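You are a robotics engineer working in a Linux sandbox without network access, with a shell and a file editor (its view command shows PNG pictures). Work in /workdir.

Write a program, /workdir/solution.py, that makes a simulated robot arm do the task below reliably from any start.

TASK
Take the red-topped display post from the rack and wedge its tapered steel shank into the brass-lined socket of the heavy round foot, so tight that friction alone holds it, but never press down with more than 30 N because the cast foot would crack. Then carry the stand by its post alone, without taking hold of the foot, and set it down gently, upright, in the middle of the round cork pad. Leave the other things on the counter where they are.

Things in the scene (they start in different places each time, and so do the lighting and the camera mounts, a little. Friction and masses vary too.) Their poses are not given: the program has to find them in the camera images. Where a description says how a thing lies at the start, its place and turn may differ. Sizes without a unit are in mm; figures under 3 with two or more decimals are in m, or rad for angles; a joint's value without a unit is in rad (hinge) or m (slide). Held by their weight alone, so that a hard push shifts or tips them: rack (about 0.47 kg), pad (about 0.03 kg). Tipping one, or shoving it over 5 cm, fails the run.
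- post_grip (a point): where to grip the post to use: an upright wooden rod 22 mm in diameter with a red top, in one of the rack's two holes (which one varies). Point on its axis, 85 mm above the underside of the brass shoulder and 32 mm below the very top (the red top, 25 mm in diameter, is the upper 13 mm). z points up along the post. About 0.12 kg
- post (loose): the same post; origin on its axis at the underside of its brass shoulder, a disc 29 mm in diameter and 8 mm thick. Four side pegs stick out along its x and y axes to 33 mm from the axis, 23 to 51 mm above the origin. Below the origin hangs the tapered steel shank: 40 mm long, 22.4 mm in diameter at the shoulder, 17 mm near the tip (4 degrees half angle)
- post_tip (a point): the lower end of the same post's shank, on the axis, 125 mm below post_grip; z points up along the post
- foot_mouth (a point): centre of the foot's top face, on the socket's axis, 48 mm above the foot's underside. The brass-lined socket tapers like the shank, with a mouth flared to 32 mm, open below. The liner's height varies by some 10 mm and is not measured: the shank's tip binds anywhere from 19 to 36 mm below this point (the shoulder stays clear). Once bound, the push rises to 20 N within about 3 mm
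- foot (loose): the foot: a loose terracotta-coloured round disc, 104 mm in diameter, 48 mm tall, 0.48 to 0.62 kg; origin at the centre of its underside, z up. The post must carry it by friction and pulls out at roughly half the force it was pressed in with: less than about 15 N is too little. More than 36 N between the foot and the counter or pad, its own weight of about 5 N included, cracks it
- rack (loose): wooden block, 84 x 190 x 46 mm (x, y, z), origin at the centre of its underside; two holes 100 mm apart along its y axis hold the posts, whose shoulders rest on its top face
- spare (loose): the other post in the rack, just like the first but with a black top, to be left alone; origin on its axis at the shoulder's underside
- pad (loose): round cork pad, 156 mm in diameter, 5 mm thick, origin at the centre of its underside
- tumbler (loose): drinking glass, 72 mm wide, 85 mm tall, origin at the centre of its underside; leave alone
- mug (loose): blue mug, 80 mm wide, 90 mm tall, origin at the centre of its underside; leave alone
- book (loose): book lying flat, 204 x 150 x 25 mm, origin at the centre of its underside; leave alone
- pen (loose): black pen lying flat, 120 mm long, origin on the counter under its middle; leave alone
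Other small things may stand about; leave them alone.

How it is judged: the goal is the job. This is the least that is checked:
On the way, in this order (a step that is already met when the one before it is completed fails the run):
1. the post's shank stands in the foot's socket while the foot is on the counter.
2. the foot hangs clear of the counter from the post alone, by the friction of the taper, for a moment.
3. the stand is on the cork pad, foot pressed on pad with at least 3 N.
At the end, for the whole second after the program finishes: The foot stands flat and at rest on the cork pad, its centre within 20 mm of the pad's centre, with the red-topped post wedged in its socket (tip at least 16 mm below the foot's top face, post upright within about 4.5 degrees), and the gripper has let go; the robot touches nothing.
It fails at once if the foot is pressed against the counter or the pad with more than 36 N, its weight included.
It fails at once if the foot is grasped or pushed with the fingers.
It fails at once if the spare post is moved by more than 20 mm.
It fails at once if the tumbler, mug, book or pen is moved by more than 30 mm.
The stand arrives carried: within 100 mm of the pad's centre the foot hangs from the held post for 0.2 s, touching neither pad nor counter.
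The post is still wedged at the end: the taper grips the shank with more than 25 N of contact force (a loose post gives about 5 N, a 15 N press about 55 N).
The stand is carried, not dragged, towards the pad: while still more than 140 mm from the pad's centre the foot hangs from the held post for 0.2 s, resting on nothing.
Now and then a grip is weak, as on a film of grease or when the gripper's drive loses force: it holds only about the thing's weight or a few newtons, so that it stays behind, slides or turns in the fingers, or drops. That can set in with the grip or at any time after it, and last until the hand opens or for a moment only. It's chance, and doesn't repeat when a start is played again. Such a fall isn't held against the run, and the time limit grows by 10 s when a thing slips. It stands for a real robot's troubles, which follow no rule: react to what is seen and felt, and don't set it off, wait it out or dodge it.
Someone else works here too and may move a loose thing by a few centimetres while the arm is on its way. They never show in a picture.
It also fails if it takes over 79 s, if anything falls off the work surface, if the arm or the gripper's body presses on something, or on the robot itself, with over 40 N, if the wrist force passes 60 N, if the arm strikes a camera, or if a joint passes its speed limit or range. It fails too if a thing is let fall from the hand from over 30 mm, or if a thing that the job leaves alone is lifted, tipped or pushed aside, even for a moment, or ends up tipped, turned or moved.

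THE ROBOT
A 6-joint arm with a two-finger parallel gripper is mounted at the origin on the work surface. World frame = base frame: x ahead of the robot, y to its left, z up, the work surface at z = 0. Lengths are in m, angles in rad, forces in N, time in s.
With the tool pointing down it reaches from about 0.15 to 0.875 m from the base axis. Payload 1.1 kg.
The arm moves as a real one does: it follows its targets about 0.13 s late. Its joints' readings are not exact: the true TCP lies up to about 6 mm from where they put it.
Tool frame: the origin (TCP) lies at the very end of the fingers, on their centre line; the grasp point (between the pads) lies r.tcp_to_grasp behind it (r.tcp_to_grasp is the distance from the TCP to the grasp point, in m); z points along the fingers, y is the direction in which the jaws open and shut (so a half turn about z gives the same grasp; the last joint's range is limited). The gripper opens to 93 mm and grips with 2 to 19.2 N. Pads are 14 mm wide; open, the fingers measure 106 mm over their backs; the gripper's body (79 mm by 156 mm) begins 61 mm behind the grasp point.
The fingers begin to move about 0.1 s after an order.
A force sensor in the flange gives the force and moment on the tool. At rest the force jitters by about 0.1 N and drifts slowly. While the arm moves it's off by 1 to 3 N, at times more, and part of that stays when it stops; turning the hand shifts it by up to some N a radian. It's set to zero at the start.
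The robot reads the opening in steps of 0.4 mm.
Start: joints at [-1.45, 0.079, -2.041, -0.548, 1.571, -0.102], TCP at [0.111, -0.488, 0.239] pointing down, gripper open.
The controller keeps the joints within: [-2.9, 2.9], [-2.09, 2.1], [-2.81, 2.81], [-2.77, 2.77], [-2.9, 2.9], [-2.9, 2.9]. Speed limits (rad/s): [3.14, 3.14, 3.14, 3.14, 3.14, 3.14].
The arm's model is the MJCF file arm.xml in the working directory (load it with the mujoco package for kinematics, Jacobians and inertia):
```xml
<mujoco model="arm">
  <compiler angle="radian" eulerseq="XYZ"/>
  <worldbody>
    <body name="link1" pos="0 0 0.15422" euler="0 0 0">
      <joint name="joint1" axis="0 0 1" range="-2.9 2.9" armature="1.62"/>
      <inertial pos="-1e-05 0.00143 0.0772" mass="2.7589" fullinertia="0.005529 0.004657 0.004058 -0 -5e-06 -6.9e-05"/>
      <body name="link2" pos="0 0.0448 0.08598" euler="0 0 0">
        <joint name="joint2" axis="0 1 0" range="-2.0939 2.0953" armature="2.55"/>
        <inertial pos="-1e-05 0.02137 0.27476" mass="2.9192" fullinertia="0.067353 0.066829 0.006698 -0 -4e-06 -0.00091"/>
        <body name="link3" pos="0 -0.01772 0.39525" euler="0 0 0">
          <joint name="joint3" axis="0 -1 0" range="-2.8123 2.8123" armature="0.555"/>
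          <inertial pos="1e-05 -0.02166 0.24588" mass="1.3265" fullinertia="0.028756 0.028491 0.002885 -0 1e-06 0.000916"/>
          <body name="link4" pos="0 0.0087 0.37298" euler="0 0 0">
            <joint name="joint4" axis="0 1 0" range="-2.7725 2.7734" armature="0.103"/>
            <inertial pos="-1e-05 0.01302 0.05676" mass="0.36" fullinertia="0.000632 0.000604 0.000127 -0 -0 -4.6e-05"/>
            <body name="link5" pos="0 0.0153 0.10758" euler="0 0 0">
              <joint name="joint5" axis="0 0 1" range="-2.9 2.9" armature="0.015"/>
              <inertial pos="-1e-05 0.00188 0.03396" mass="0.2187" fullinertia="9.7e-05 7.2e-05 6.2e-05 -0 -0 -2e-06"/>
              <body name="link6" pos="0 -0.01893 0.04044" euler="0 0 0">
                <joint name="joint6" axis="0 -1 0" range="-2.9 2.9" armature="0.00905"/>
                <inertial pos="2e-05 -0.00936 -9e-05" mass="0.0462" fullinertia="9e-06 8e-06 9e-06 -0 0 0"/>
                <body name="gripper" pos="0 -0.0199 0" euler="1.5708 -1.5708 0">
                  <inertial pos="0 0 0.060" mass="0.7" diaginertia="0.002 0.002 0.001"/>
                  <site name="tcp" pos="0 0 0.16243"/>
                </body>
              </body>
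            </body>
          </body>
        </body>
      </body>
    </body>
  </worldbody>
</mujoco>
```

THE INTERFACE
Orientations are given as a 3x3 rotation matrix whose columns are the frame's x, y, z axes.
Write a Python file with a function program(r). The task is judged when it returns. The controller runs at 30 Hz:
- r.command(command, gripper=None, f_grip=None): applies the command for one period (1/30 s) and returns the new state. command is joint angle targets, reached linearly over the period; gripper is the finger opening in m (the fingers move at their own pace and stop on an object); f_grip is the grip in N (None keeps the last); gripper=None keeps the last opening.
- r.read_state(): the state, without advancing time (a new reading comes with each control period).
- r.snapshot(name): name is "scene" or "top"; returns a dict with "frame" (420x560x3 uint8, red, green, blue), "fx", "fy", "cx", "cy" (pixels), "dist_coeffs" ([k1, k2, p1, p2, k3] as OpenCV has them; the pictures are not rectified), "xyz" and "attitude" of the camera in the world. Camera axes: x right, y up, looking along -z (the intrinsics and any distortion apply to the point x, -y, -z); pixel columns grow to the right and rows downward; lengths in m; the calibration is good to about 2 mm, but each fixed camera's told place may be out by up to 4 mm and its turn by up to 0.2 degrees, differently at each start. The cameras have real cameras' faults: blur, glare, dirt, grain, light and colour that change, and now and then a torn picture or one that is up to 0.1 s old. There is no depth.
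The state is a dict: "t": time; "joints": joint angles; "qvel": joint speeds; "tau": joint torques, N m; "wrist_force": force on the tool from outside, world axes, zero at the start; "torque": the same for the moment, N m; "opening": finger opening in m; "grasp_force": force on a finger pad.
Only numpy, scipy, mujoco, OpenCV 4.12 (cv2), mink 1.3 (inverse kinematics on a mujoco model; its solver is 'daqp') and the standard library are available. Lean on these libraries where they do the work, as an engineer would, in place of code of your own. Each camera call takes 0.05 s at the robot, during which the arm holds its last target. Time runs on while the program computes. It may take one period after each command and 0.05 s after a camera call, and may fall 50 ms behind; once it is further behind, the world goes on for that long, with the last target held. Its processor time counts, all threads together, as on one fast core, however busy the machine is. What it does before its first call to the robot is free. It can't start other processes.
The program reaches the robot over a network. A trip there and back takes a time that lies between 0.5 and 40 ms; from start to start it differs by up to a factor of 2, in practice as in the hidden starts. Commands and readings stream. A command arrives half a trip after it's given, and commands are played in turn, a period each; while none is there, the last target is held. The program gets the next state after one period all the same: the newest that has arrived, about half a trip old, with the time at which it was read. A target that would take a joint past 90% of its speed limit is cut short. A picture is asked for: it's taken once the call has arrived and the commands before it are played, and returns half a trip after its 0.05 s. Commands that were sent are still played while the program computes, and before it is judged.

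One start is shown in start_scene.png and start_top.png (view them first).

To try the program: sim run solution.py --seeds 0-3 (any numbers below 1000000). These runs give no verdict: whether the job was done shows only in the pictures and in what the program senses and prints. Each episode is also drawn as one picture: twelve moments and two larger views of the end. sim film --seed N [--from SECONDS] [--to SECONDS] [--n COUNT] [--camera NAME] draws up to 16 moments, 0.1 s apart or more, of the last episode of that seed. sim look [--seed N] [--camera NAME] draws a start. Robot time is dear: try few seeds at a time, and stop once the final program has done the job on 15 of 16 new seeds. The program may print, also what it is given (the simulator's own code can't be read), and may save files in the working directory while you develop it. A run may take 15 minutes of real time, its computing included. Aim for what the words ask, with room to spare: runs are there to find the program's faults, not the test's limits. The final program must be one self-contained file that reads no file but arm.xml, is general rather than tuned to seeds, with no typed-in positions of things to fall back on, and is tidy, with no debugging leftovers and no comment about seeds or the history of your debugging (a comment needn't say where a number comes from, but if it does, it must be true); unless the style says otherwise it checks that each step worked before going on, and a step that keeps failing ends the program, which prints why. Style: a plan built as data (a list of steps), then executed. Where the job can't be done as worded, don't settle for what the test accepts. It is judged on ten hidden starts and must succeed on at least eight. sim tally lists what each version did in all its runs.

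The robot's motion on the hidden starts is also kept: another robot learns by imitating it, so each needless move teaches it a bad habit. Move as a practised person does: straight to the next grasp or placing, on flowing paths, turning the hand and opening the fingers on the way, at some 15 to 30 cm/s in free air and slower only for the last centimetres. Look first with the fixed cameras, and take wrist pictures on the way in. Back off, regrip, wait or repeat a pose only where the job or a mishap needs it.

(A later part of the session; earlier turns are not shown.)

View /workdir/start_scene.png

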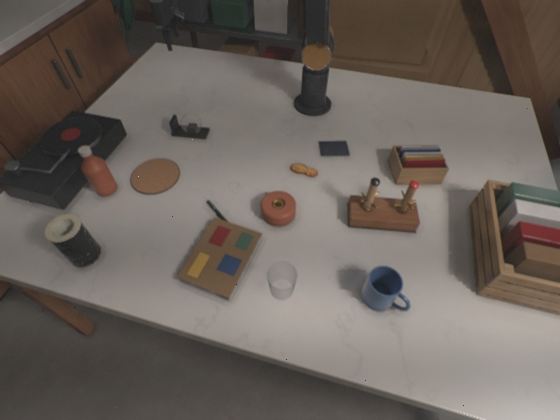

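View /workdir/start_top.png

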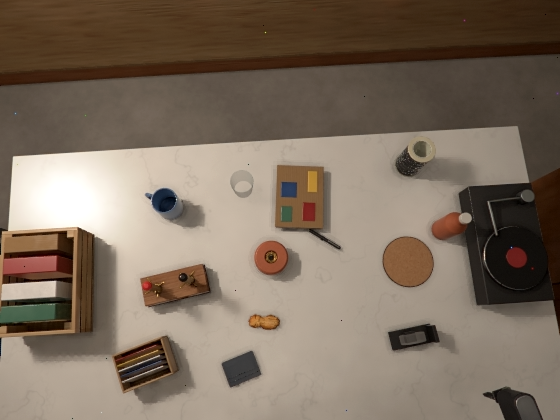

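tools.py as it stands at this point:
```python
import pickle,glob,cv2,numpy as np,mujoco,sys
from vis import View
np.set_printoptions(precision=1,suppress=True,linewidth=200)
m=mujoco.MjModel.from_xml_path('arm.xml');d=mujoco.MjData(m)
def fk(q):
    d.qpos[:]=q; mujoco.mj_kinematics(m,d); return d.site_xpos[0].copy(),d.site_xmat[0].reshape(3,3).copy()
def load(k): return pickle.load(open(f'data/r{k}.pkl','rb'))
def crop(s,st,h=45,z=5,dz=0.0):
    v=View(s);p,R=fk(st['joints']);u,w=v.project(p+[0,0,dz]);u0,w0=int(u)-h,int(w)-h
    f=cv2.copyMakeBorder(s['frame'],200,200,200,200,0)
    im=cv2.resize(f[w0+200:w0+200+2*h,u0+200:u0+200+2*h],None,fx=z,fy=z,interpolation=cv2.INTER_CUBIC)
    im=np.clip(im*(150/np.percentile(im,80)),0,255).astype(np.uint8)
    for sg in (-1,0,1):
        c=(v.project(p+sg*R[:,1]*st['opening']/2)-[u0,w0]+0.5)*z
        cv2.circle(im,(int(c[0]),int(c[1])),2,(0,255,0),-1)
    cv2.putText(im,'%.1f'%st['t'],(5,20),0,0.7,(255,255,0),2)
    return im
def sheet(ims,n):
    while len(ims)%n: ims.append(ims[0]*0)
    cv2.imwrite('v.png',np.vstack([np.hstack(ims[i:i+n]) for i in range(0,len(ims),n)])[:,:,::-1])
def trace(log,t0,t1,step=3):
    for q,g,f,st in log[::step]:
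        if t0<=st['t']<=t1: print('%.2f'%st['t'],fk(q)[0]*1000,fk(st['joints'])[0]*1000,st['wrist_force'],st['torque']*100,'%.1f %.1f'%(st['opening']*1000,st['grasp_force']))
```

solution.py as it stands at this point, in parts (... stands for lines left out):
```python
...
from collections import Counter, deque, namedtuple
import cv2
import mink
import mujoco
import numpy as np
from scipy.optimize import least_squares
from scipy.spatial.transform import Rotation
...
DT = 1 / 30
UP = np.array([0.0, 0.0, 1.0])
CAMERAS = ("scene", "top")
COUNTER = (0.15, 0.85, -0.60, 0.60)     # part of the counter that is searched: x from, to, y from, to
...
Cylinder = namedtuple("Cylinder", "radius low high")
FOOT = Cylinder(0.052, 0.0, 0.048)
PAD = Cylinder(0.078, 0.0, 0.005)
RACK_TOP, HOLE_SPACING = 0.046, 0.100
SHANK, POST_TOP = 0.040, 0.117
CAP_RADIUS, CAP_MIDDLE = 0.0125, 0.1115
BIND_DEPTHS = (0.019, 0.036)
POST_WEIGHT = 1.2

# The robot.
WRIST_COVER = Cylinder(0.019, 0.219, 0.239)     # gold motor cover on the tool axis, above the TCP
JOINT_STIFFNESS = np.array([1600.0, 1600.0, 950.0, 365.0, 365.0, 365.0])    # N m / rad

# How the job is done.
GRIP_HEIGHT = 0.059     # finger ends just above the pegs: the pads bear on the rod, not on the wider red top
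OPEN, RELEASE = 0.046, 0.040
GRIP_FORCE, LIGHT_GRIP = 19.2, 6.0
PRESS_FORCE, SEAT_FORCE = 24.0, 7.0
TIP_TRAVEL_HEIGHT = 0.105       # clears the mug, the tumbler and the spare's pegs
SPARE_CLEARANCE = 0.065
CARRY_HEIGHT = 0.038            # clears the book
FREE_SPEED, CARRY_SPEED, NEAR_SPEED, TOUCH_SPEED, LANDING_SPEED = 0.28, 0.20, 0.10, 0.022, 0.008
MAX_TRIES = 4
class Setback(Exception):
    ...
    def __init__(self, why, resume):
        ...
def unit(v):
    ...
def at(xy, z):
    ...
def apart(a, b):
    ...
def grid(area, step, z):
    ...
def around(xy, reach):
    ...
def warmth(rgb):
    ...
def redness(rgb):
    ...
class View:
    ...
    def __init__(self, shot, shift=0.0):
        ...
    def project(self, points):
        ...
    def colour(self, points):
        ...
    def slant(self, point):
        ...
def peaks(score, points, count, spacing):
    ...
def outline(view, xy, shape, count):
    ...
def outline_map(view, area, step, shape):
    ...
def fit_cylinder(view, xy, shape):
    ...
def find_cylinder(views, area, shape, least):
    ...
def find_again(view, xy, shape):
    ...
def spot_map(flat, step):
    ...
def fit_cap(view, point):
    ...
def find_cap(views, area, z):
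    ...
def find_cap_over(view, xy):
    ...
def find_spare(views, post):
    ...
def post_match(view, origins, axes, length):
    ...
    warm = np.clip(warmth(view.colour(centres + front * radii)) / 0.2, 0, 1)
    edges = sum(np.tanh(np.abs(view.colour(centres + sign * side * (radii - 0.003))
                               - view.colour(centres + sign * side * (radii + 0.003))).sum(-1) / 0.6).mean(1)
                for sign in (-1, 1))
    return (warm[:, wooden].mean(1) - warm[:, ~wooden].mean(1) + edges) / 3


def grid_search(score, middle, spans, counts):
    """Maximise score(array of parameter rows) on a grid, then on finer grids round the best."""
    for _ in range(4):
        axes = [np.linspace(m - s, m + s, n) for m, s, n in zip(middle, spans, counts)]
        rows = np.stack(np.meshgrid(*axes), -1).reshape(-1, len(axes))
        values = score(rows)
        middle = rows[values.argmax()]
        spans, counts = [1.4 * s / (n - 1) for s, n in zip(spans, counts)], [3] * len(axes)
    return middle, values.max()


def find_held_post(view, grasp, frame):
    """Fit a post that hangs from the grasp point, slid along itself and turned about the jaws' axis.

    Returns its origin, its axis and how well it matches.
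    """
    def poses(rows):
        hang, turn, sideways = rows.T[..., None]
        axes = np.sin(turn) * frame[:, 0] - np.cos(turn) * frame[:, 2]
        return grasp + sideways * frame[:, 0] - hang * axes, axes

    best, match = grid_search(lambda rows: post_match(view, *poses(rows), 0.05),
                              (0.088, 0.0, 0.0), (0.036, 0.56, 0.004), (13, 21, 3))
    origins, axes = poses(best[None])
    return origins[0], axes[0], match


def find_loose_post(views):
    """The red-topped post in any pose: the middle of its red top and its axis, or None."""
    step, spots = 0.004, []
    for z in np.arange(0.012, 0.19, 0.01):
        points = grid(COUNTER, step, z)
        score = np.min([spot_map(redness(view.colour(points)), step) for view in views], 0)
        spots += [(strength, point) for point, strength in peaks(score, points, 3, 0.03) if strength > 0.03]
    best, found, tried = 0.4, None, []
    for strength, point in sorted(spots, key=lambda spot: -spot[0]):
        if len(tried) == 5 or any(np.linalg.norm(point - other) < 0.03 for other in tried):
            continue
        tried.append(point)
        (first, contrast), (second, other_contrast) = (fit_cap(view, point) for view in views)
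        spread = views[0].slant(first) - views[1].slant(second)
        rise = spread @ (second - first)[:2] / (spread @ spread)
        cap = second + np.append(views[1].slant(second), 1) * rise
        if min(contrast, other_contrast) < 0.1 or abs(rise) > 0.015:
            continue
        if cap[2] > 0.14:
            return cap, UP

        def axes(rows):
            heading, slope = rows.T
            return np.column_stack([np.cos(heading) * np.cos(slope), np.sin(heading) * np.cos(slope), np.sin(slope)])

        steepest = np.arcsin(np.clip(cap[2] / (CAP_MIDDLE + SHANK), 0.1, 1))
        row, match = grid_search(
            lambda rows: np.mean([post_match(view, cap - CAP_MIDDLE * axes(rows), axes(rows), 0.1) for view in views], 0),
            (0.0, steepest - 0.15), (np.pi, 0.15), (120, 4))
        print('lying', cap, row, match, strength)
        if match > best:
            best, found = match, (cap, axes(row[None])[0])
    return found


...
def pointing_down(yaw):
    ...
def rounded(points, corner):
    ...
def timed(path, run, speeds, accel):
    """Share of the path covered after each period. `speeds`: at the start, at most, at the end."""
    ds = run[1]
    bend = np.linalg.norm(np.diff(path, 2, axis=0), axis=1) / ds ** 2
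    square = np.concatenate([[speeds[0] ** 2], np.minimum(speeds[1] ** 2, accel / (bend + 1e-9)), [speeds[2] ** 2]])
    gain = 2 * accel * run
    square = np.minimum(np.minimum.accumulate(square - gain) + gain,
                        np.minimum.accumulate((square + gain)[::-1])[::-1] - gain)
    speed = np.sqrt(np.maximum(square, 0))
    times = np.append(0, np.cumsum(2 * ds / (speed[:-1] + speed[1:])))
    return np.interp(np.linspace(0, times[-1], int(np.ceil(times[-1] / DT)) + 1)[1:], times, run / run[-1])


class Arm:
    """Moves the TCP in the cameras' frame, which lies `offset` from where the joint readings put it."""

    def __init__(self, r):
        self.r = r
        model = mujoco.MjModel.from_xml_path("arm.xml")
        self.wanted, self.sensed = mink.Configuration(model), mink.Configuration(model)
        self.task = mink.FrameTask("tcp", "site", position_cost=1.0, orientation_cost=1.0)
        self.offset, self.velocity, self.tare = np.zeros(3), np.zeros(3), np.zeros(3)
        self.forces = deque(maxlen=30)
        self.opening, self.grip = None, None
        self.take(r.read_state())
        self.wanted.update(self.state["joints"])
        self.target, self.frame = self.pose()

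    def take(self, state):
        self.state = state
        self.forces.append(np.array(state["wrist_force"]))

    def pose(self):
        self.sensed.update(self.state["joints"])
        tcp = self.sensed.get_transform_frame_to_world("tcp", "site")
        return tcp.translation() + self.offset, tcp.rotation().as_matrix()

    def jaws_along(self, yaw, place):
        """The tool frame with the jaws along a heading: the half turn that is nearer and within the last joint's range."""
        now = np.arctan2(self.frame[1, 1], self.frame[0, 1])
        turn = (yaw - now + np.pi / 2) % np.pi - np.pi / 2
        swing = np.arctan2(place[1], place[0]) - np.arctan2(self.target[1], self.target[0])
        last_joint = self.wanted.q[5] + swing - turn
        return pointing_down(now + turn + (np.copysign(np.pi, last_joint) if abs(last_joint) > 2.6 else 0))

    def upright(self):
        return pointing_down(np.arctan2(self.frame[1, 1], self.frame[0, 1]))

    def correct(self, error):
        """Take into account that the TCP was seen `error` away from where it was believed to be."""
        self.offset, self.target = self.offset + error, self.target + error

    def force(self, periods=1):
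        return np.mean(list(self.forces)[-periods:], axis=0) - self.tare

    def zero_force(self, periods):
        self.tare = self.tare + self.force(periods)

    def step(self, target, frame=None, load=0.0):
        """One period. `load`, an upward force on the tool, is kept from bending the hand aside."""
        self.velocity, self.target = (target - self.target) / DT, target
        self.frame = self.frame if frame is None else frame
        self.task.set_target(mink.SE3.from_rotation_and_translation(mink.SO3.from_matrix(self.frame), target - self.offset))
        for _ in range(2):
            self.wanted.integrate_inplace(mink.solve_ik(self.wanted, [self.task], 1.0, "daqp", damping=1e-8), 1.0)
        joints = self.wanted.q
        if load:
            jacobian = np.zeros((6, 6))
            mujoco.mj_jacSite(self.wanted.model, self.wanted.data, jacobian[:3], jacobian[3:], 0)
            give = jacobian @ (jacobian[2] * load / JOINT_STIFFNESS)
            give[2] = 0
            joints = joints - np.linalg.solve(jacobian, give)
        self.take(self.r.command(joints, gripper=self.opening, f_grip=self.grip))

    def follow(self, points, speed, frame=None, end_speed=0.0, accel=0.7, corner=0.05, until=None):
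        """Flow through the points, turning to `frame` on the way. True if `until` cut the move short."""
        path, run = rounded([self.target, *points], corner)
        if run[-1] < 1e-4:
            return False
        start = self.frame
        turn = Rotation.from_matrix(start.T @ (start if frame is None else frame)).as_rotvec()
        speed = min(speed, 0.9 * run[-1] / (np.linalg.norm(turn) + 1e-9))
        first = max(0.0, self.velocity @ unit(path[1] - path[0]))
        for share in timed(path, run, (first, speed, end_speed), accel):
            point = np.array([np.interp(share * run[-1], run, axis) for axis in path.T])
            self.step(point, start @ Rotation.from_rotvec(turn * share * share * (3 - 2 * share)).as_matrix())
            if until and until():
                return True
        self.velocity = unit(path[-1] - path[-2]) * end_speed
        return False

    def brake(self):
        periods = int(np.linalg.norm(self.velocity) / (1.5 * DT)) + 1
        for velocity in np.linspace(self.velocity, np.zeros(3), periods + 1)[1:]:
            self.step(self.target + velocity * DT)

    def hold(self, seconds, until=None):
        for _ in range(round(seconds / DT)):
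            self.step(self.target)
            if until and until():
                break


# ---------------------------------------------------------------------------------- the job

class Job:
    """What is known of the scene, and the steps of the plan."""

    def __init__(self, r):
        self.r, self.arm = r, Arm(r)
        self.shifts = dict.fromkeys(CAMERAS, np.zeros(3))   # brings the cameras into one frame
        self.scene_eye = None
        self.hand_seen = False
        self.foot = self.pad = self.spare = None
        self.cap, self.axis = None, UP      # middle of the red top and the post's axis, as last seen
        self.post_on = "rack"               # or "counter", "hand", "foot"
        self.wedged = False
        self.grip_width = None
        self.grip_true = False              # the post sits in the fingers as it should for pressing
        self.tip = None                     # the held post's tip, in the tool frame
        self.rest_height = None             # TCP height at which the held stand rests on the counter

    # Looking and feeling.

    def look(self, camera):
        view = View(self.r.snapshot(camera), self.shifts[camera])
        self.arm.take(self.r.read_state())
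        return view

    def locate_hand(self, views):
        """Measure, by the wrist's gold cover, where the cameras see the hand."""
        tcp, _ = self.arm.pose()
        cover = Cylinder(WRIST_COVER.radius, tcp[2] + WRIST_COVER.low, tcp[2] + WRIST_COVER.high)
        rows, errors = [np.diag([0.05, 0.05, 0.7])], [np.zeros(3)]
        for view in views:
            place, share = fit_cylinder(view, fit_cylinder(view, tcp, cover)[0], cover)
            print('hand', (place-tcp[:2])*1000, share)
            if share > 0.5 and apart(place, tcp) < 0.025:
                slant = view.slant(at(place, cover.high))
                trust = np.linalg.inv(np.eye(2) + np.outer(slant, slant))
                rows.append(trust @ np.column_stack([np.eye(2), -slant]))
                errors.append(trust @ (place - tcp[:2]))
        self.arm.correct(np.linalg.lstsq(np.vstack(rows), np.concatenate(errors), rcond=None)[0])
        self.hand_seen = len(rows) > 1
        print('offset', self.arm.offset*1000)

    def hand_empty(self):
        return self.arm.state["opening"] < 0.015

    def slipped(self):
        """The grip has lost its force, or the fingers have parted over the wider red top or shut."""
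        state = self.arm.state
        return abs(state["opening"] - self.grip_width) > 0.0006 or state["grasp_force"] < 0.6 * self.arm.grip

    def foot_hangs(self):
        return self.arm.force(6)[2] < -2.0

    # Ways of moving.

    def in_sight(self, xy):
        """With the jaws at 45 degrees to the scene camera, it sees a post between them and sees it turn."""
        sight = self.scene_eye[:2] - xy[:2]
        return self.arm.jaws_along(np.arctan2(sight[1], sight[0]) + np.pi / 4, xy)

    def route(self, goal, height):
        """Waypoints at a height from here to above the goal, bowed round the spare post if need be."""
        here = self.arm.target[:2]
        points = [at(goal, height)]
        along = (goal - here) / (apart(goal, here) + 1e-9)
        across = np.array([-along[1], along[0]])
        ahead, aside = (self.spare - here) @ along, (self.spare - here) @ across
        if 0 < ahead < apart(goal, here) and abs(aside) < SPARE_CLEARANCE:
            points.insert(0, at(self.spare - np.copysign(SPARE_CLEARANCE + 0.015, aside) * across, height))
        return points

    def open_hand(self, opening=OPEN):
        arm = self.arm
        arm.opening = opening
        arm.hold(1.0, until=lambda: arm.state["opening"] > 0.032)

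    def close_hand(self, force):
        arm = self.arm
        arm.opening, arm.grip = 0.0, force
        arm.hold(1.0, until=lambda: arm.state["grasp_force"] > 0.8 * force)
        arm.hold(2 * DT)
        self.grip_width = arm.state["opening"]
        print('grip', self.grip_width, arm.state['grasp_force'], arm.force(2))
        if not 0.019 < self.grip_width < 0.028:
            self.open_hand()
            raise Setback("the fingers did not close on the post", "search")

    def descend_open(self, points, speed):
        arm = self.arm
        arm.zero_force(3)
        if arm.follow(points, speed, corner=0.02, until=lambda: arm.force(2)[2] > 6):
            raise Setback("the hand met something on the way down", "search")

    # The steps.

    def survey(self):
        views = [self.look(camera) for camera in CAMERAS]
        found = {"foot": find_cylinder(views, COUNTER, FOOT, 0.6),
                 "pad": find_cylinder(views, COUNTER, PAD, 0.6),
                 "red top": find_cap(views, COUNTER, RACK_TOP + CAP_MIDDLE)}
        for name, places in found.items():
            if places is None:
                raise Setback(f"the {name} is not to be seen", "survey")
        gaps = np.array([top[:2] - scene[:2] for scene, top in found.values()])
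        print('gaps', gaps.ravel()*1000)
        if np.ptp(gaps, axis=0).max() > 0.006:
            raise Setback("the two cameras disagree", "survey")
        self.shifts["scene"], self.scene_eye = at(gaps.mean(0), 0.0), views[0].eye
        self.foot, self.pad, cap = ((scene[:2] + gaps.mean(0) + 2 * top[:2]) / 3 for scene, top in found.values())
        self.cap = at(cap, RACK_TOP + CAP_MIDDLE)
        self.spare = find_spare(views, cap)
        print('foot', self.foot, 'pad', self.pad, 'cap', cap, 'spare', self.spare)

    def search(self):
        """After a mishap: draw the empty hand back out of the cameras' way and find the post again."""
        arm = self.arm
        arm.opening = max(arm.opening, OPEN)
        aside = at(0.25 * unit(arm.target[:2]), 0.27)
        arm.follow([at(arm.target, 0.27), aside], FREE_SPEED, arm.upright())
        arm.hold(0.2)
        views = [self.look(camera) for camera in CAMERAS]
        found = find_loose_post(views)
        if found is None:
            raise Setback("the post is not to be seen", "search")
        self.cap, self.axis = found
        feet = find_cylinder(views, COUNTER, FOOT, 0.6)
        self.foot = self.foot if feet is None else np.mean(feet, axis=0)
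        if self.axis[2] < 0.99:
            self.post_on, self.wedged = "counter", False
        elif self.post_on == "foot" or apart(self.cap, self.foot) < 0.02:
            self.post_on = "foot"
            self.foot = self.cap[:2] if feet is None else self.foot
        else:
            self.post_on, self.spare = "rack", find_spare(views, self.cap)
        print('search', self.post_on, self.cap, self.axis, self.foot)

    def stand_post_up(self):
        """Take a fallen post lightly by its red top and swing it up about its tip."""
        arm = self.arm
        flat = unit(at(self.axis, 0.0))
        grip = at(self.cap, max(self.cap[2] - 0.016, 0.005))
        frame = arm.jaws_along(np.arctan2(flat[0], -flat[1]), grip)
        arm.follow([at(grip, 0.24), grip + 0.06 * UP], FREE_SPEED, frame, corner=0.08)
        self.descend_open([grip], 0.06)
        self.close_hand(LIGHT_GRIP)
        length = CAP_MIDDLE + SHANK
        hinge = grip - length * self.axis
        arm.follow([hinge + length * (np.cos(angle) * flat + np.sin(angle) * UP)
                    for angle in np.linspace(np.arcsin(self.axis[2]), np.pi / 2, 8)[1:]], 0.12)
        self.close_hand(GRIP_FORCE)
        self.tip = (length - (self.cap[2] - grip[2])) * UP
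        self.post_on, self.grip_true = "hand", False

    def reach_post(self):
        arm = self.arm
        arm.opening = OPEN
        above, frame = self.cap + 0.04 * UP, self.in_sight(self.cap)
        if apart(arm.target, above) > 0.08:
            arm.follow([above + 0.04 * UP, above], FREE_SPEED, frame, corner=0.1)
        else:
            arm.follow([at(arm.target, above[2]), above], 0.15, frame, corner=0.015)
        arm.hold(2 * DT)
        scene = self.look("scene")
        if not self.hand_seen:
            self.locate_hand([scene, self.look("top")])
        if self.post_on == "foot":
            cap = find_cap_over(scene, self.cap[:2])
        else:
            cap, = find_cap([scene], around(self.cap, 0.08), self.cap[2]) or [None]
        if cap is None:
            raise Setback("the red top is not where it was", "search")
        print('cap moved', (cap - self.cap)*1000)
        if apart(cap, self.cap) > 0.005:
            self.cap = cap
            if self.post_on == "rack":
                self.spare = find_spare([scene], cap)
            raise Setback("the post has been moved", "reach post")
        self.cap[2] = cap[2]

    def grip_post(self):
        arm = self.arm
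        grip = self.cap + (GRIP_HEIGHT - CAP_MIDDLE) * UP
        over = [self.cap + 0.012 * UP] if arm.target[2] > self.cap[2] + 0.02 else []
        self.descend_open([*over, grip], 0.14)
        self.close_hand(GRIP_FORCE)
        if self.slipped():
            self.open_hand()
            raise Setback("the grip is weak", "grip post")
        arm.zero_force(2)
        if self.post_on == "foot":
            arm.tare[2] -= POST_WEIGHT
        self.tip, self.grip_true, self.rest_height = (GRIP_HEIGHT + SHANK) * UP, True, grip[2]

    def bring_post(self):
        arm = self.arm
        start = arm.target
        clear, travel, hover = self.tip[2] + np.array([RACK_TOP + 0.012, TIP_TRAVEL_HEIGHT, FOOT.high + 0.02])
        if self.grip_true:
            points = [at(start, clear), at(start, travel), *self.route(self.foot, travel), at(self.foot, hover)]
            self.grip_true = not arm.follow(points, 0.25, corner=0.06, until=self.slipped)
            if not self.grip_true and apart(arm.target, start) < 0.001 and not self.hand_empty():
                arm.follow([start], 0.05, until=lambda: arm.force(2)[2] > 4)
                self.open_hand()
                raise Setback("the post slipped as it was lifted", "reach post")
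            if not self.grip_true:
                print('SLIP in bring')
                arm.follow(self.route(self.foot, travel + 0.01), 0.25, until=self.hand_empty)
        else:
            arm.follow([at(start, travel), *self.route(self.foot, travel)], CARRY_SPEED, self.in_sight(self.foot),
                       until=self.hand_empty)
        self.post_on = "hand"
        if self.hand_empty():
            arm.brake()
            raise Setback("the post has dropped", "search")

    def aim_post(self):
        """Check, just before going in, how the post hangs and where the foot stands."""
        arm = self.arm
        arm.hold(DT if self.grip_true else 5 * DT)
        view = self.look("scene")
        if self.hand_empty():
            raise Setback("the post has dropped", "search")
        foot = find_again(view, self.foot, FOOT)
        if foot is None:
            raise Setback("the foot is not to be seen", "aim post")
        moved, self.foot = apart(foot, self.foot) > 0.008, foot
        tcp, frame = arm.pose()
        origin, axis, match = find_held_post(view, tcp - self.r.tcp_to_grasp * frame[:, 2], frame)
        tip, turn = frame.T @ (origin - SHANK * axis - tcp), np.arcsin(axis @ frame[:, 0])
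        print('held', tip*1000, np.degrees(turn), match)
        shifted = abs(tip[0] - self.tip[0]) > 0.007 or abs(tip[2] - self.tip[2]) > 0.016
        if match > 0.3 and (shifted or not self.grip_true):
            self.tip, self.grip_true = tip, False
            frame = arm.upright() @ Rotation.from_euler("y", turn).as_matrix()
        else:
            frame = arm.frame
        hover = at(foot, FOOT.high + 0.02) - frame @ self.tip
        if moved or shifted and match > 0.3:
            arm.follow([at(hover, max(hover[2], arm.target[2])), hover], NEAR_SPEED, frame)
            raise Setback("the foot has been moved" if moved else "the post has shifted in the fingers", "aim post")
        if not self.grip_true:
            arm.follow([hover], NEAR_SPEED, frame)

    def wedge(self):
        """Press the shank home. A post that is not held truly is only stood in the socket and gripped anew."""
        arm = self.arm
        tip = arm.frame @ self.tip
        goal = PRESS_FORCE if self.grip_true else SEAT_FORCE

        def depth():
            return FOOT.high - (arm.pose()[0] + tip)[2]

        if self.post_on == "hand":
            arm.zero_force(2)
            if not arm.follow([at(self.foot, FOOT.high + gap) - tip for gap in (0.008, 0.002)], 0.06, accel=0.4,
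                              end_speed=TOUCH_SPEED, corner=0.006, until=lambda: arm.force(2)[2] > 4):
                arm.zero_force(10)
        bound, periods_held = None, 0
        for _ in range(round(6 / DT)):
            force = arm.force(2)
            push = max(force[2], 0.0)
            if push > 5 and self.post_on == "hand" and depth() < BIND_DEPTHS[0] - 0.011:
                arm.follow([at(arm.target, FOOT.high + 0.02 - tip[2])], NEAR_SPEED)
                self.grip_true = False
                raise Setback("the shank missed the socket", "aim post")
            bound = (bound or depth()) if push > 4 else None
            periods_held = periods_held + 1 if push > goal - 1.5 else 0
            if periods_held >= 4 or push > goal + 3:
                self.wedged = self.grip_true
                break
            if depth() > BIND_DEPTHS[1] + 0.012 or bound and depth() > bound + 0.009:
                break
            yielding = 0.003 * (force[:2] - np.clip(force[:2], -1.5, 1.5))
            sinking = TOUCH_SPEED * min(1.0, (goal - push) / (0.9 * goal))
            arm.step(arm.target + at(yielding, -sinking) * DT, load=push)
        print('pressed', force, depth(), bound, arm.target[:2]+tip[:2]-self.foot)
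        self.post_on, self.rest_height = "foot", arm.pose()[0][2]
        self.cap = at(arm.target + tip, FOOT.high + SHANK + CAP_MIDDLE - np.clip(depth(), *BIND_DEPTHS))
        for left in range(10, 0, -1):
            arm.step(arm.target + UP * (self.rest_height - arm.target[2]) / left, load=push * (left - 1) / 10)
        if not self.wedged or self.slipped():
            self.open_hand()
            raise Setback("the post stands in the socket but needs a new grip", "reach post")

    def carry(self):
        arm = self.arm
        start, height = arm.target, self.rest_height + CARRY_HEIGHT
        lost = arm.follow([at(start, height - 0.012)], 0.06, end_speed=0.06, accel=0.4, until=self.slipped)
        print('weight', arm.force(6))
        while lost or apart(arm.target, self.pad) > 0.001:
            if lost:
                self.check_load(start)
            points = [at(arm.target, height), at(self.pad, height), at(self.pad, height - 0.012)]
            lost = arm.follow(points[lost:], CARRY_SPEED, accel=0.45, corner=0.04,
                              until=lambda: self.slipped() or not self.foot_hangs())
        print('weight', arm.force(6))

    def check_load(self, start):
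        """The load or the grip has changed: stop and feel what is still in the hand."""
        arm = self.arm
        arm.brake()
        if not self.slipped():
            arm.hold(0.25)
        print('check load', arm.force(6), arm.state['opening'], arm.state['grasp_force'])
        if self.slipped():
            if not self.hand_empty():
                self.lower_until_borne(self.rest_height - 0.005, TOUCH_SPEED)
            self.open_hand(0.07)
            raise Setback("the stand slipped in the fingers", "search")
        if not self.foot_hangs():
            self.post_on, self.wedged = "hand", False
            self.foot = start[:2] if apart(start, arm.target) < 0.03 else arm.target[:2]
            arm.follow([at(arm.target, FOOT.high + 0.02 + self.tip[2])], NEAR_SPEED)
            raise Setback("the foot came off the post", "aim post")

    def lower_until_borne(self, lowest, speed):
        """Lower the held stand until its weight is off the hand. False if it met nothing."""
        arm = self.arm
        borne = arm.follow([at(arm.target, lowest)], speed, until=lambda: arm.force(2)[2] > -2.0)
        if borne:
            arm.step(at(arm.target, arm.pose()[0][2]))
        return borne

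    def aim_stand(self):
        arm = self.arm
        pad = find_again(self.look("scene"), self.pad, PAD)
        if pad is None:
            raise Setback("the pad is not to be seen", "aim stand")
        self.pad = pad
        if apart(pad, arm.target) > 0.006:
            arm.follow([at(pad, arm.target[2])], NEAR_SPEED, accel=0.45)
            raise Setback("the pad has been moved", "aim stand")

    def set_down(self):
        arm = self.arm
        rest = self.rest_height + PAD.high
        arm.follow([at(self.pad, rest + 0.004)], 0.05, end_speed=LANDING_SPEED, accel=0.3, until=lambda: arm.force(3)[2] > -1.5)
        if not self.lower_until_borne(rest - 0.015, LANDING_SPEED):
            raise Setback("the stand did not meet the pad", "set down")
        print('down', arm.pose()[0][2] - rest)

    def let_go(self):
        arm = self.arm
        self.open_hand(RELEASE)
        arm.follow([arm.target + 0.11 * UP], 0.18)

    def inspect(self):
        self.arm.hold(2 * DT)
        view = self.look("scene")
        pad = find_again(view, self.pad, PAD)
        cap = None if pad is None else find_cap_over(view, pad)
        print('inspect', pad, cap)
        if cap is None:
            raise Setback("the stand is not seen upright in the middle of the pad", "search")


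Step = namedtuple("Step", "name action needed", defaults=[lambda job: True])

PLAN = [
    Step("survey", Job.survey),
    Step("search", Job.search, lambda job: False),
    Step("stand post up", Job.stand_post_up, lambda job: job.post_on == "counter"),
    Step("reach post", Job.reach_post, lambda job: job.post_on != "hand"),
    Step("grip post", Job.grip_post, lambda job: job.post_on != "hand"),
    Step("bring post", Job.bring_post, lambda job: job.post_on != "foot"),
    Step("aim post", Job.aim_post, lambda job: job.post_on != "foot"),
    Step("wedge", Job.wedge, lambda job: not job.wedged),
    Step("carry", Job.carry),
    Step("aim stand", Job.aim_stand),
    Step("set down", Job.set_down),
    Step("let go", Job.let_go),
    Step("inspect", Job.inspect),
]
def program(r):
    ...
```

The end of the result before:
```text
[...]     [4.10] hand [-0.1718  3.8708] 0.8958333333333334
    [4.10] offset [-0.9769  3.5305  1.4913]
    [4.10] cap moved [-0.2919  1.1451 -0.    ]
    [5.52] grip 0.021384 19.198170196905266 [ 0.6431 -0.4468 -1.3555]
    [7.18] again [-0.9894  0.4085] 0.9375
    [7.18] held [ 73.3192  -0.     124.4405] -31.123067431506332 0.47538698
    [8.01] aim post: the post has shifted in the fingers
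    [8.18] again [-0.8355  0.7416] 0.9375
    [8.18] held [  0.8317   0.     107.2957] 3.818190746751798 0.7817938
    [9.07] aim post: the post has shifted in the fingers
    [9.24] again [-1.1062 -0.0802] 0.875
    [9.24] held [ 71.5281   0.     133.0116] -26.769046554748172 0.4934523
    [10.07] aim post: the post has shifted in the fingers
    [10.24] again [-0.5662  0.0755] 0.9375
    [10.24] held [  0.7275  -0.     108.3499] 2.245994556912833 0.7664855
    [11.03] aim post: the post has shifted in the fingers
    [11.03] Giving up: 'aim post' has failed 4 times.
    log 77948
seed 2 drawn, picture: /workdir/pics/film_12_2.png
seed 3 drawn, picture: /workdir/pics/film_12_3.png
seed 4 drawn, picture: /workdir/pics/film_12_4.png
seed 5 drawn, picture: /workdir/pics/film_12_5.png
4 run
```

```bash
cd /workdir; python -c "
from tools import *
ims=[]
for k in (97379,60943,77948):
  log,sh=load(k)
  ims+=[crop(s,st,dz=-0.06,h=35) for n,s,st in sh[4:9] if n=='scene']
  while len(ims)%5: ims.append(ims[0]*0)
sheet(ims,5)
log,sh=load(97379);trace(log,6.6,7.6)"
```

View /workdir/v.png

```text
6.61 [541.8  -1.9 202. ] [525.6  31.3 202.9] [-0.2  0.2 -2.9] [-0.3 -0.1 -2.6] 21.4 19.2
6.71 [552.5 -24.2 202. ] [536.2   9.1 202.9] [ 2.   1.7 -2.8] [ 0.2 -0.6 -1.1] 21.4 19.2
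6.81 [563.1 -46.5 202. ] [546.8 -13.2 202.9] [2.6 2.2 0.5] [-1.5  0.  -0.8] 21.4 19.2
6.91 [573.8 -68.8 202. ] [557.4 -35.5 202.9] [-1.   1.4  0.1] [-0.7 -1.7 -1.9] 21.4 19.2
7.01 [584.1 -90.4 200.4] [568.  -57.8 202.9] [ 1.  1. -1.] [-0.3 -0.5 -1.6] 21.4 19.2
7.11 [ 592.1 -107.1  195.1] [578.6 -79.8 202.3] [1.3 1.4 0.2] [-1.7 -1.9 -1.3] 21.4 19.2
7.21 [ 597.3 -118.1  186.2] [587.6 -99.  198.8] [ 1.   0.9 -0.1] [-4.5 -2.6 -0.8] 21.4 19.2
7.31 [ 599.8 -123.3  174.4] [ 594.  -113.   191.4] [ 0.4  0.2 -0.3] [-5.1 -2.5 -0.9] 21.4 19.2
7.41 [ 600.1 -124.   166.7] [ 597.9 -120.8  180.4] [ 0.3 -0.7 -0.9] [-4.5 -2.2 -0.5] 21.4 19.2
7.51 [ 600.1 -124.   165. ] [ 599.8 -123.5  170.8] [ 1.1  0.3 -1.9] [-2.9 -2.2 -1.2] 21.4 19.2
```

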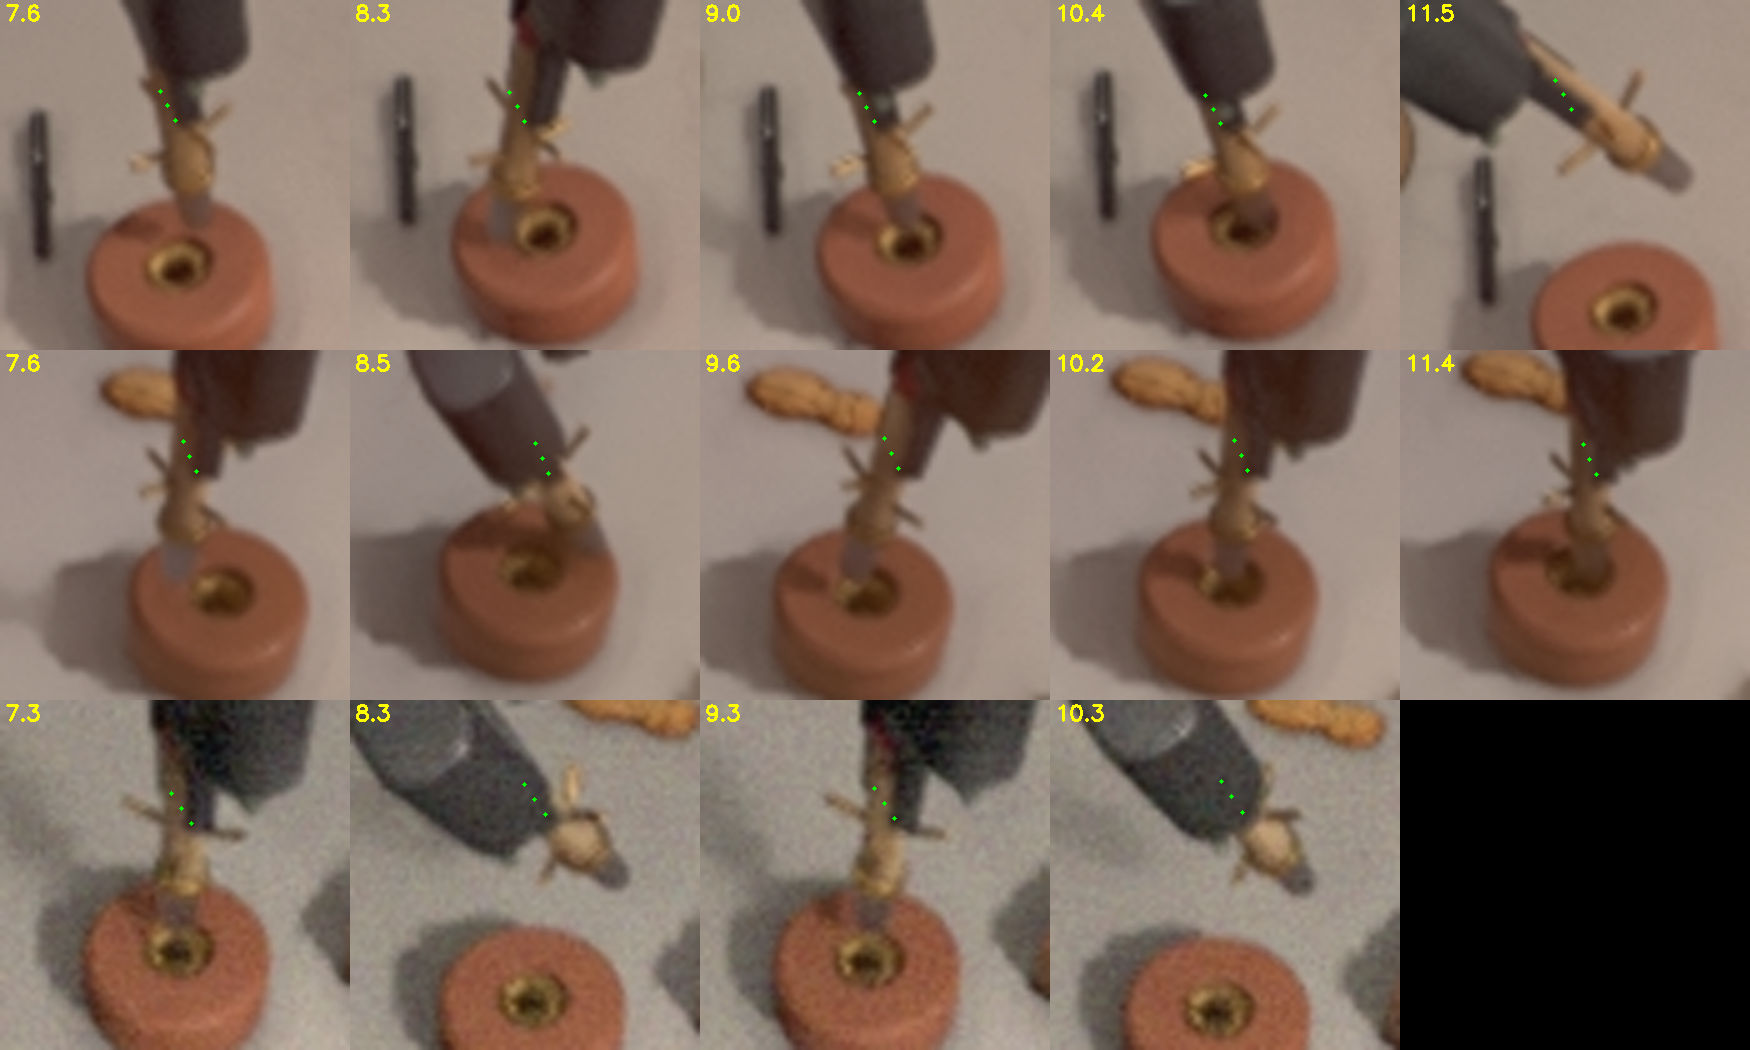

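```bash
cd /workdir; cat > h.py <<'E'
from tools import load,fk,np
import solution as S
from solution import *
def post_match(view, origins, axes, length):
    heights = np.concatenate([[-0.036, -0.028, -0.020, -0.012, 0.004], np.arange(0.012, length, 0.008)])
    wooden = heights > 0
    radii = np.where(wooden, np.where(heights < 0.008, 0.0145, 0.011), 0.0112 + 0.07 * heights)[:, None]
    side = unit(np.cross(axes, view.eye - origins))
    front, side = np.cross(side, axes)[:, None], side[:, None]
    centres = origins[:, None] + axes[:, None] * heights[:, None]
    def contrast(a, b):
        a, b = view.colour(a), view.colour(b)
        return np.tanh((np.abs(np.log((a.sum(-1)+.1) / (b.sum(-1)+.1))) * A + np.abs(warmth(a) - warmth(b)) * B))
    edges = np.minimum(*[contrast(centres + sign * side * (radii - G), centres + sign * side * (radii + G)) for sign in (-1, 1)])
    warm = np.clip(warmth(view.colour(centres + front * radii)), 0, 0.3)
    rod, shank = warm[:, wooden].mean(1), warm[:, ~wooden].mean(1)
    return (edges[:, wooden].mean(1)+edges[:, ~wooden].mean(1))/2 * np.clip((rod-shank)/C,0,1)
S.post_match=post_match
items=[]
for k,sh_,off in ((97379,[4,-1.5],[0.9,2.8,2]),(60943,[-2.2,-2.9],[-.8,.8,2.9]),(77948,[-1.5,2.5],[-1,3.5,1.5]),(98077,[2.7,1],[-1.6,4.5,.7]),(65759,[-.3,1.4],[0,2.5,6]),(98615,[-8.7,3.7],[-3.2,6.1,2.7])):
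    log,sh=load(k)
    for n,s,st in (sh[4:9] if k in(97379,60943,77948) else sh[4:5]):
        p,R=fk(st['joints']); items.append((View(s,at(sh_,0)/1000),p+np.array(off)/1000,R))
for A,B,G,C in ((1,4,.003,.15),(1,4,.003,.25),(2,3,.0025,.25),(.5,4,.004,.3)):
    o=[]
    for v,p,R in items:
        origin,axis,m=find_held_post(v,p-0.0115*R[:,2],R)
        tip=R.T@(origin-SHANK*axis-p)*1000
        o.append([tip[0],tip[2],np.degrees(np.arcsin(axis@R[:,0])),m*100])
    print(A,B,G,C);print(np.array(o).T.round(0))
E
python h.py
```

```text
1 4 0.003 0.15
[[-13.   1.  -1.  67.   4.   3.  -2.   1.  58.  68.  59.   4.  -2.   3.  -1.   3.  -3.]
 [ 82.  96.  99. 136.  93.  92.  82.  90. 143. 131. 137. 104.  93. 107.  92.  87.  92.]
 [ 12.  -1.   3. -26.   2.   2.   5.   1. -19. -26. -24.   0.   3.  -1.   5.   0.   0.]
 [ 31.  36.  20.  19.  49.  40.  23.  24.  12.  18.  18.  41.  24.  42.  42.  37.  37.]]
1 4 0.003 0.25
[[-16.   1.  -1.  71.   6.   3.  -3.   1.  67.  73.  63.   3.  -2.   3.  -1.   3.  -3.]
 [ 81.  96.  99. 142. 103.  92.  87.  90. 130. 124. 145. 107.  93. 107.  92.  87.  92.]
 [ 15.  -1.   3. -26.   2.   2.   7.   1. -28. -32. -22.   2.   3.  -1.   5.   0.   0.]
 [ 20.  22.  12.  15.  40.  24.  15.  15.   9.  12.  14.  25.  14.  25.  25.  22.  22.]]
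2 3 0.0025 0.25
[[-15.   1.  -1.  69.   6.   4.  -3.   1.  65.  77.  69.   2.  69.   1.  -1.   3.  -3.]
 [ 81.  96.  99. 142. 105.  87.  87.  90. 130. 106. 125. 108. 133. 107.  92.  87.  90.]
 [ 13.  -1.   3. -24.   2.  -0.   7.   1. -26. -33. -28.   2. -26.   1.   5.   0.   0.]
 [ 22.  22.  12.  15.  43.  23.  17.  14.   9.  12.  15.  31.  15.  31.  24.  24.  19.]]
0.5 4 0.004 0.3
[[-16.   2.  -1.  72.   5.   3.  -3.   1.  64.  70.  69.   3.  -2.   2.  -1.   1.  -3.]
 [ 81.  98.  99. 136. 101.  90.  89.  90. 131. 129. 128. 102.  94. 105.  92.  87.  92.]
 [ 15.  -3.   3. -29.   1.   2.   5.   2. -26. -27. -29.   0.   3.   0.   5.   1.   1.]
 [ 16.  18.  10.  11.  33.  22.  13.  13.   8.  10.  11.  18.  13.  19.  22.  18.  21.]]
```

```bash
cd /workdir; python - <<'E'
s=open('solution.py').read()
a=s.index("def post_match"); b=s.index("def grid_search")
s=s[:a]+'''def post_match(view, origins, axes, length):
    """How well a post shows at each of some poses, from its tip to `length` above its shoulder (0 to 1).

    It needs an edge on both sides all along, and a rod that is warmer in colour than the steel shank.
    """
    heights = np.concatenate([[-0.036, -0.028, -0.020, -0.012, 0.004], np.arange(0.012, length, 0.008)])
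    wooden = heights > 0
    radii = np.where(wooden, np.where(heights < 0.008, 0.0145, 0.011), 0.0112 + 0.07 * heights)[:, None]
    side = unit(np.cross(axes, view.eye - origins))
    front, side = np.cross(side, axes)[:, None], side[:, None]
    centres = origins[:, None] + axes[:, None] * heights[:, None]

    def edge(outward):
        inner, outer = (view.colour(centres + outward * (radii + gap)) for gap in (-0.003, 0.003))
        return np.tanh(np.abs(np.log((inner.sum(-1) + 0.1) / (outer.sum(-1) + 0.1)))
                       + 4 * np.abs(warmth(inner) - warmth(outer)))

    edges = np.minimum(edge(side), edge(-side))
    warm = np.clip(warmth(view.colour(centres + front * radii)), 0, 0.3)
    return ((edges[:, wooden].mean(1) + edges[:, ~wooden].mean(1)) / 2
            * np.clip((warm[:, wooden].mean(1) - warm[:, ~wooden].mean(1)) / 0.15, 0, 1))


'''+s[b:]
s=s.replace("post_match(view, *poses(rows), 0.05),","post_match(view, *poses(rows), 0.04) - 0.2 * np.abs(rows[:, 1]),")
s=s.replace("best, found, tried = 0.4, None, []","best, found, tried = 0.15, None, []")
s=s.replace("0.219, 0.239","0.222, 0.242")

a=s.index("    def bring_post"); b=s.index("    def wedge")
s=s[:a]+'''    def bring_post(self):
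        arm = self.arm
        start = arm.target
        clear, travel, hover = self.tip[2] + np.array([RACK_TOP + 0.012, TIP_TRAVEL_HEIGHT, FOOT.high + 0.02])
        points = [at(start, clear), at(start, travel), *self.route(self.foot, travel), at(self.foot, hover)]
        if arm.follow(points, 0.25, corner=0.06, until=self.slipped):
            print('SLIP in bring')
            if apart(arm.target, start) < 0.001 and not self.hand_empty():
                arm.follow([start], 0.05, until=lambda: arm.force(2)[2] > 4)
                self.open_hand()
                raise Setback("the post slipped as it was lifted", "reach post")
            self.grip_true = False
        self.post_on = "hand"

    def check_post(self):
        """Show the camera a post that may have moved in the fingers, then hold it upright over the socket."""
        arm = self.arm
        height = TIP_TRAVEL_HEIGHT + SHANK + CAP_MIDDLE - 0.01
        rise = [at(arm.target, height)] if arm.target[2] < height - 0.07 else []
        arm.follow(rise + self.route(self.foot, height), CARRY_SPEED, self.in_sight(self.foot), until=self.hand_empty)
        arm.brake()
        arm.hold(0.2, until=self.hand_empty)
        if self.hand_empty():
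            raise Setback("the post has dropped", "search")
        view = self.look("scene")
        tcp, frame = arm.pose()
        origin, axis, match = find_held_post(view, tcp - self.r.tcp_to_grasp * frame[:, 2], frame)
        tip, turn = frame.T @ (origin - SHANK * axis - tcp), np.arcsin(axis @ frame[:, 0])
        print('held', tip*1000, np.degrees(turn), match)
        if match < 0.2:
            raise Setback("the post is not to be seen in the fingers", "check post")
        self.tip = tip
        self.follow_foot(view)
        frame = arm.frame @ Rotation.from_euler("y", turn if abs(turn) > 0.06 else 0.0).as_matrix()
        hover = at(self.foot, FOOT.high + 0.02) - frame @ tip
        arm.follow([hover + 0.02 * UP, hover], NEAR_SPEED, frame, until=self.hand_empty)

    def aim_post(self):
        """A last look at the foot before going in."""
        self.arm.hold(DT)
        view = self.look("scene")
        if self.hand_empty():
            raise Setback("the post has dropped", "search")
        if not self.follow_foot(view):
            raise Setback("the foot is not to be seen", "aim post")
        self.follow_pad(view)

'''+s[b:]
s=s.replace('''    def hand_empty(self):''','''    def follow_foot(self, view):
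        """Keep up with the foot in case someone has moved it. False if it isn't seen."""
        place = find_again(view, self.foot, FOOT)
        self.foot = self.foot if place is None else place
        return place is not None

    def follow_pad(self, view):
        place = find_again(view, self.pad, PAD)
        self.pad = self.pad if place is None else place
        return place is not None

    def hand_empty(self):''')
s=s.replace('''        self.cap[2] = cap[2]
''','''        self.cap[2] = cap[2]
        if self.post_on == "rack":
            self.follow_foot(scene)
''')
s=s.replace('''            if not arm.follow([at(self.foot, FOOT.high + gap) - tip for gap in (0.008, 0.002)], 0.06, accel=0.4,
                              end_speed=TOUCH_SPEED, corner=0.006, until=lambda: arm.force(2)[2] > 4):''','''            if not arm.follow([at(self.foot, FOOT.high + gap) - tip for gap in (0.014, 0.002)], 0.07, accel=0.4,
                              end_speed=TOUCH_SPEED, corner=0.01, until=lambda: arm.force(2)[2] > 4):''')
s=s.replace('''                arm.follow([at(arm.target, FOOT.high + 0.02 - tip[2])], NEAR_SPEED)
                self.grip_true = False
                raise Setback("the shank missed the socket", "aim post")''','''                self.grip_true = False
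                raise Setback("the shank missed the socket", "check post")''')
a=s.index("    def aim_stand"); b=s.index("    def let_go")
s=s[:a]+'''    def aim_stand(self):
        """A last look at the pad before setting down."""
        if not self.follow_pad(self.look("scene")):
            raise Setback("the pad is not to be seen", "aim stand")

    def set_down(self):
        arm = self.arm
        rest = self.rest_height + PAD.high
        if arm.target[2] > rest + 0.012:
            arm.follow([at(self.pad, arm.target[2] - 0.004), at(self.pad, rest + 0.004)], 0.07, accel=0.3,
                       end_speed=LANDING_SPEED, corner=0.01, until=lambda: arm.force(3)[2] > -1.5)
        if not self.lower_until_borne(min(rest, arm.target[2]) - 0.012, LANDING_SPEED):
            raise Setback("the stand did not meet the pad", "set down")
        print('down', arm.pose()[0][2] - rest)

'''+s[b:]
s=s.replace('''        pad = find_again(view, self.pad, PAD)
        cap = None if pad is None else find_cap_over(view, pad)
        print('inspect', pad, cap)
''','''        self.follow_pad(view)
        cap = find_cap_over(view, self.pad)
        print('inspect', self.pad, cap)
''')
s=s.replace('''    Step("bring post", Job.bring_post, lambda job: job.post_on != "foot"),
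''','''    Step("bring post", Job.bring_post, lambda job: job.post_on == "rack"),
    Step("check post", Job.check_post, lambda job: job.post_on == "hand" and not job.grip_true),
''')
open('solution.py','w').write(s)
E
cat solution.py rec.py > run.py; sim run run.py --seeds 2,3,5,6 || sim run run.py --seeds 5-8
```

```text
seed 2: ran (17.97 s, 0.17 s of it while the program computed)
  peaks (forces smoothed over 0.04 s; joint_speed as a share of its limit): {'wrist_N': 22.73, 'joint_speed': 0.28}; upsets: ['foot was moved 19 mm at 7.2 s']
  printed:
    [0.00] gaps [ 4.4696 -1.7219  3.6929 -2.7526  3.8214 -0.1275]
    [0.00] foot [ 0.601  -0.1212] pad [ 0.5338 -0.3944] cap [0.4505 0.194 ] spare [0.4067 0.2839]
    [3.66] hand [-7.5165  1.0729] 0.8333333333333334
    [3.66] hand [1.159  4.2325] 0.7916666666666666
    [3.66] offset [0.5996 2.1938 1.7086]
    [3.66] cap moved [ 0.1651 -0.8743  0.    ]
    [3.66] again [-0.2365  0.0444] 0.9375
    [5.06] grip 0.021384 19.408237597077687 [ 0.4661  0.4134 -0.6135]
    [7.53] again [16.2937 -9.2852] 0.9166666666666666
    [7.53] again [0.3217 0.7235] 1.0
    [11.35] pressed [-0.1547 -1.0699 23.5725] 0.03301504623976635 0.030777131049234227 [-0.0015  0.    ]
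    [12.15] weight [ 0.365   0.4121 -7.2086]
    [14.02] weight [ 0.2055 -0.3929 -6.1366]
    [14.02] again [-0.3052  0.2806] 0.75
    [15.37] down 0.0003715472632499217
    [16.57] again [-0.1196  0.2783] 0.7708333333333334
    [16.57] inspect [ 0.5338 -0.3944] [ 0.536  -0.3966  0.1654]
    [16.57] Done: the stand is on the pad.
    log 97379
seed 3: ran (18.22 s, 0.23 s of it while the program computed)
  peaks (forces smoothed over 0.04 s; joint_speed as a share of its limit): {'wrist_N': 22.96, 'joint_speed': 0.26}; upsets: ['foot was moved 25 mm at 2.7 s']
  printed:
    [0.00] gaps [-2.8074 -1.933  -2.1027 -4.2378 -1.8102 -2.4691]
    [0.00] foot [0.5549 0.0902] pad [ 0.5442 -0.239 ] cap [0.5969 0.3052] spare [0.6003 0.4051]
    [4.25] hand [0.2075 0.5388] 0.8125
    [4.25] hand [0.4034 2.3793] 0.8333333333333334
    [4.25] offset [0.0808 1.331  0.3263]
    [4.25] cap moved [ 0.0818 -0.7275  0.    ]
    [4.25] again [-10.8441  19.5369] 0.9791666666666666
    [5.67] grip 0.021384 19.611816897522658 [ 1.1016  0.5799 -0.2097]
    [7.53] again [-0.0751 -0.4323] 0.8958333333333334
    [7.53] again [-0.1127  0.8865] 1.0
    [11.31] pressed [-0.2397  1.4938 23.038 ] 0.0377050447049494 0.03555819692303794 [-0.001   0.0002]
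    [12.11] weight [ 0.2839  0.2238 -6.2473]
    [14.34] weight [ 0.197  -0.1923 -5.495 ]
    [14.34] again [-0.9194  0.1925] 0.75
    [15.62] down 0.00040012589889296124
    [16.82] again [-0.8047  0.1073] 0.75
    [16.82] inspect [ 0.5442 -0.239 ] [ 0.5459 -0.2415  0.1644]
    [16.82] Done: the stand is on the pad.
    log 60943
seed 5: ran (18.6 s, 0.17 s of it while the program computed)
  peaks (forces smoothed over 0.04 s; joint_speed as a share of its limit): {'wrist_N': 22.05, 'joint_speed': 0.24}
  printed:
    [0.00] gaps [-0.717   2.0428 -2.2637  4.4368 -1.5961  1.0167]
    [0.00] foot [0.6389 0.0497] pad [ 0.4737 -0.4507] cap [0.5851 0.1969] spare [0.6258 0.2882]
    [3.94] hand [-3.104   4.5366] 0.7916666666666666
    [3.94] hand [-0.8767  3.2092] 0.8958333333333334
    [3.94] offset [-0.9992  3.7929  0.2736]
    [3.94] cap moved [ 0.437   1.2294 -0.    ]
    [3.94] again [-0.6927  0.6974] 0.9791666666666666
    [5.33] grip 0.021779999999999997 19.328871557372622 [ 0.0955  0.2316 -0.7431]
    [6.99] again [-1.0159  0.3199] 0.9791666666666666
    [6.99] again [ 0.487  -1.2932] 1.0
    [10.68] pressed [-0.3167  0.2531 22.7324] 0.03289275080192616 0.030272248692517545 [-0.0012  0.    ]
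    [11.48] weight [ 0.0081  0.8143 -7.0366]
    [14.62] weight [ 0.1619 -0.0037 -5.898 ]
    [14.62] again [ 0.3227 -1.6713] 0.7291666666666666
    [15.98] down 0.0002994466272611962
    [17.18] again [ 0.4316 -1.3725] 0.7708333333333334
    [17.18] inspect [ 0.4737 -0.4507] [ 0.4767 -0.454   0.1687]
    [17.18] Done: the stand is on the pad.
    log 77948
seed 6: ran (16.79 s, 0.17 s of it while the program computed)
  peaks (forces smoothed over 0.04 s; joint_speed as a share of its limit): {'wrist_N': 22.88, 'joint_speed': 0.28}
  printed:
    [0.00] gaps [-1.313   2.3705 -0.3445  1.6542  0.1902  2.6928]
    [0.00] foot [ 0.4801 -0.0563] pad [ 0.5754 -0.3066] cap [0.4373 0.1485] spare [0.4873 0.2351]
    [3.50] hand [-5.9458  1.1255] 0.9166666666666666
    [3.50] hand [-1.1954  2.5562] 0.9166666666666666
    [3.50] offset [-1.4004  1.8214  0.778 ]
    [3.50] cap moved [0.1819 0.1849 0.    ]
    [3.50] again [0.4789 0.225 ] 0.9791666666666666
    [4.92] grip 0.021779999999999997 18.89765313186217 [-0.3858  0.4851 -0.5235]
    [6.82] again [-0.0324  0.1763] 0.8958333333333334
    [6.82] again [-0.0838  0.5242] 0.9791666666666666
    [10.28] pressed [-0.0466  0.5952 23.2319] 0.0350941429522941 0.03300043302636127 [-0.003  0.   ]
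    [11.08] weight [-0.6537 -0.1897 -5.9998]
    [12.92] weight [-0.8121 -0.4969 -5.0573]
    [12.92] again [-0.6958 -0.3642] 0.7083333333333334
    [14.18] down 0.0009274955952524588
    [15.38] again [-0.8471 -0.5012] 0.7291666666666666
    [15.38] inspect [ 0.5754 -0.3066] [ 0.5772 -0.3086  0.164 ]
    [15.38] Done: the stand is on the pad.
    log 81606
seed 2 drawn, picture: /workdir/pics/film_16_2.png
seed 3 drawn, picture: /workdir/pics/film_16_3.png
seed 5 drawn, picture: /workdir/pics/film_16_5.png
seed 6 drawn, picture: /workdir/pics/film_16_6.png
4 run
```

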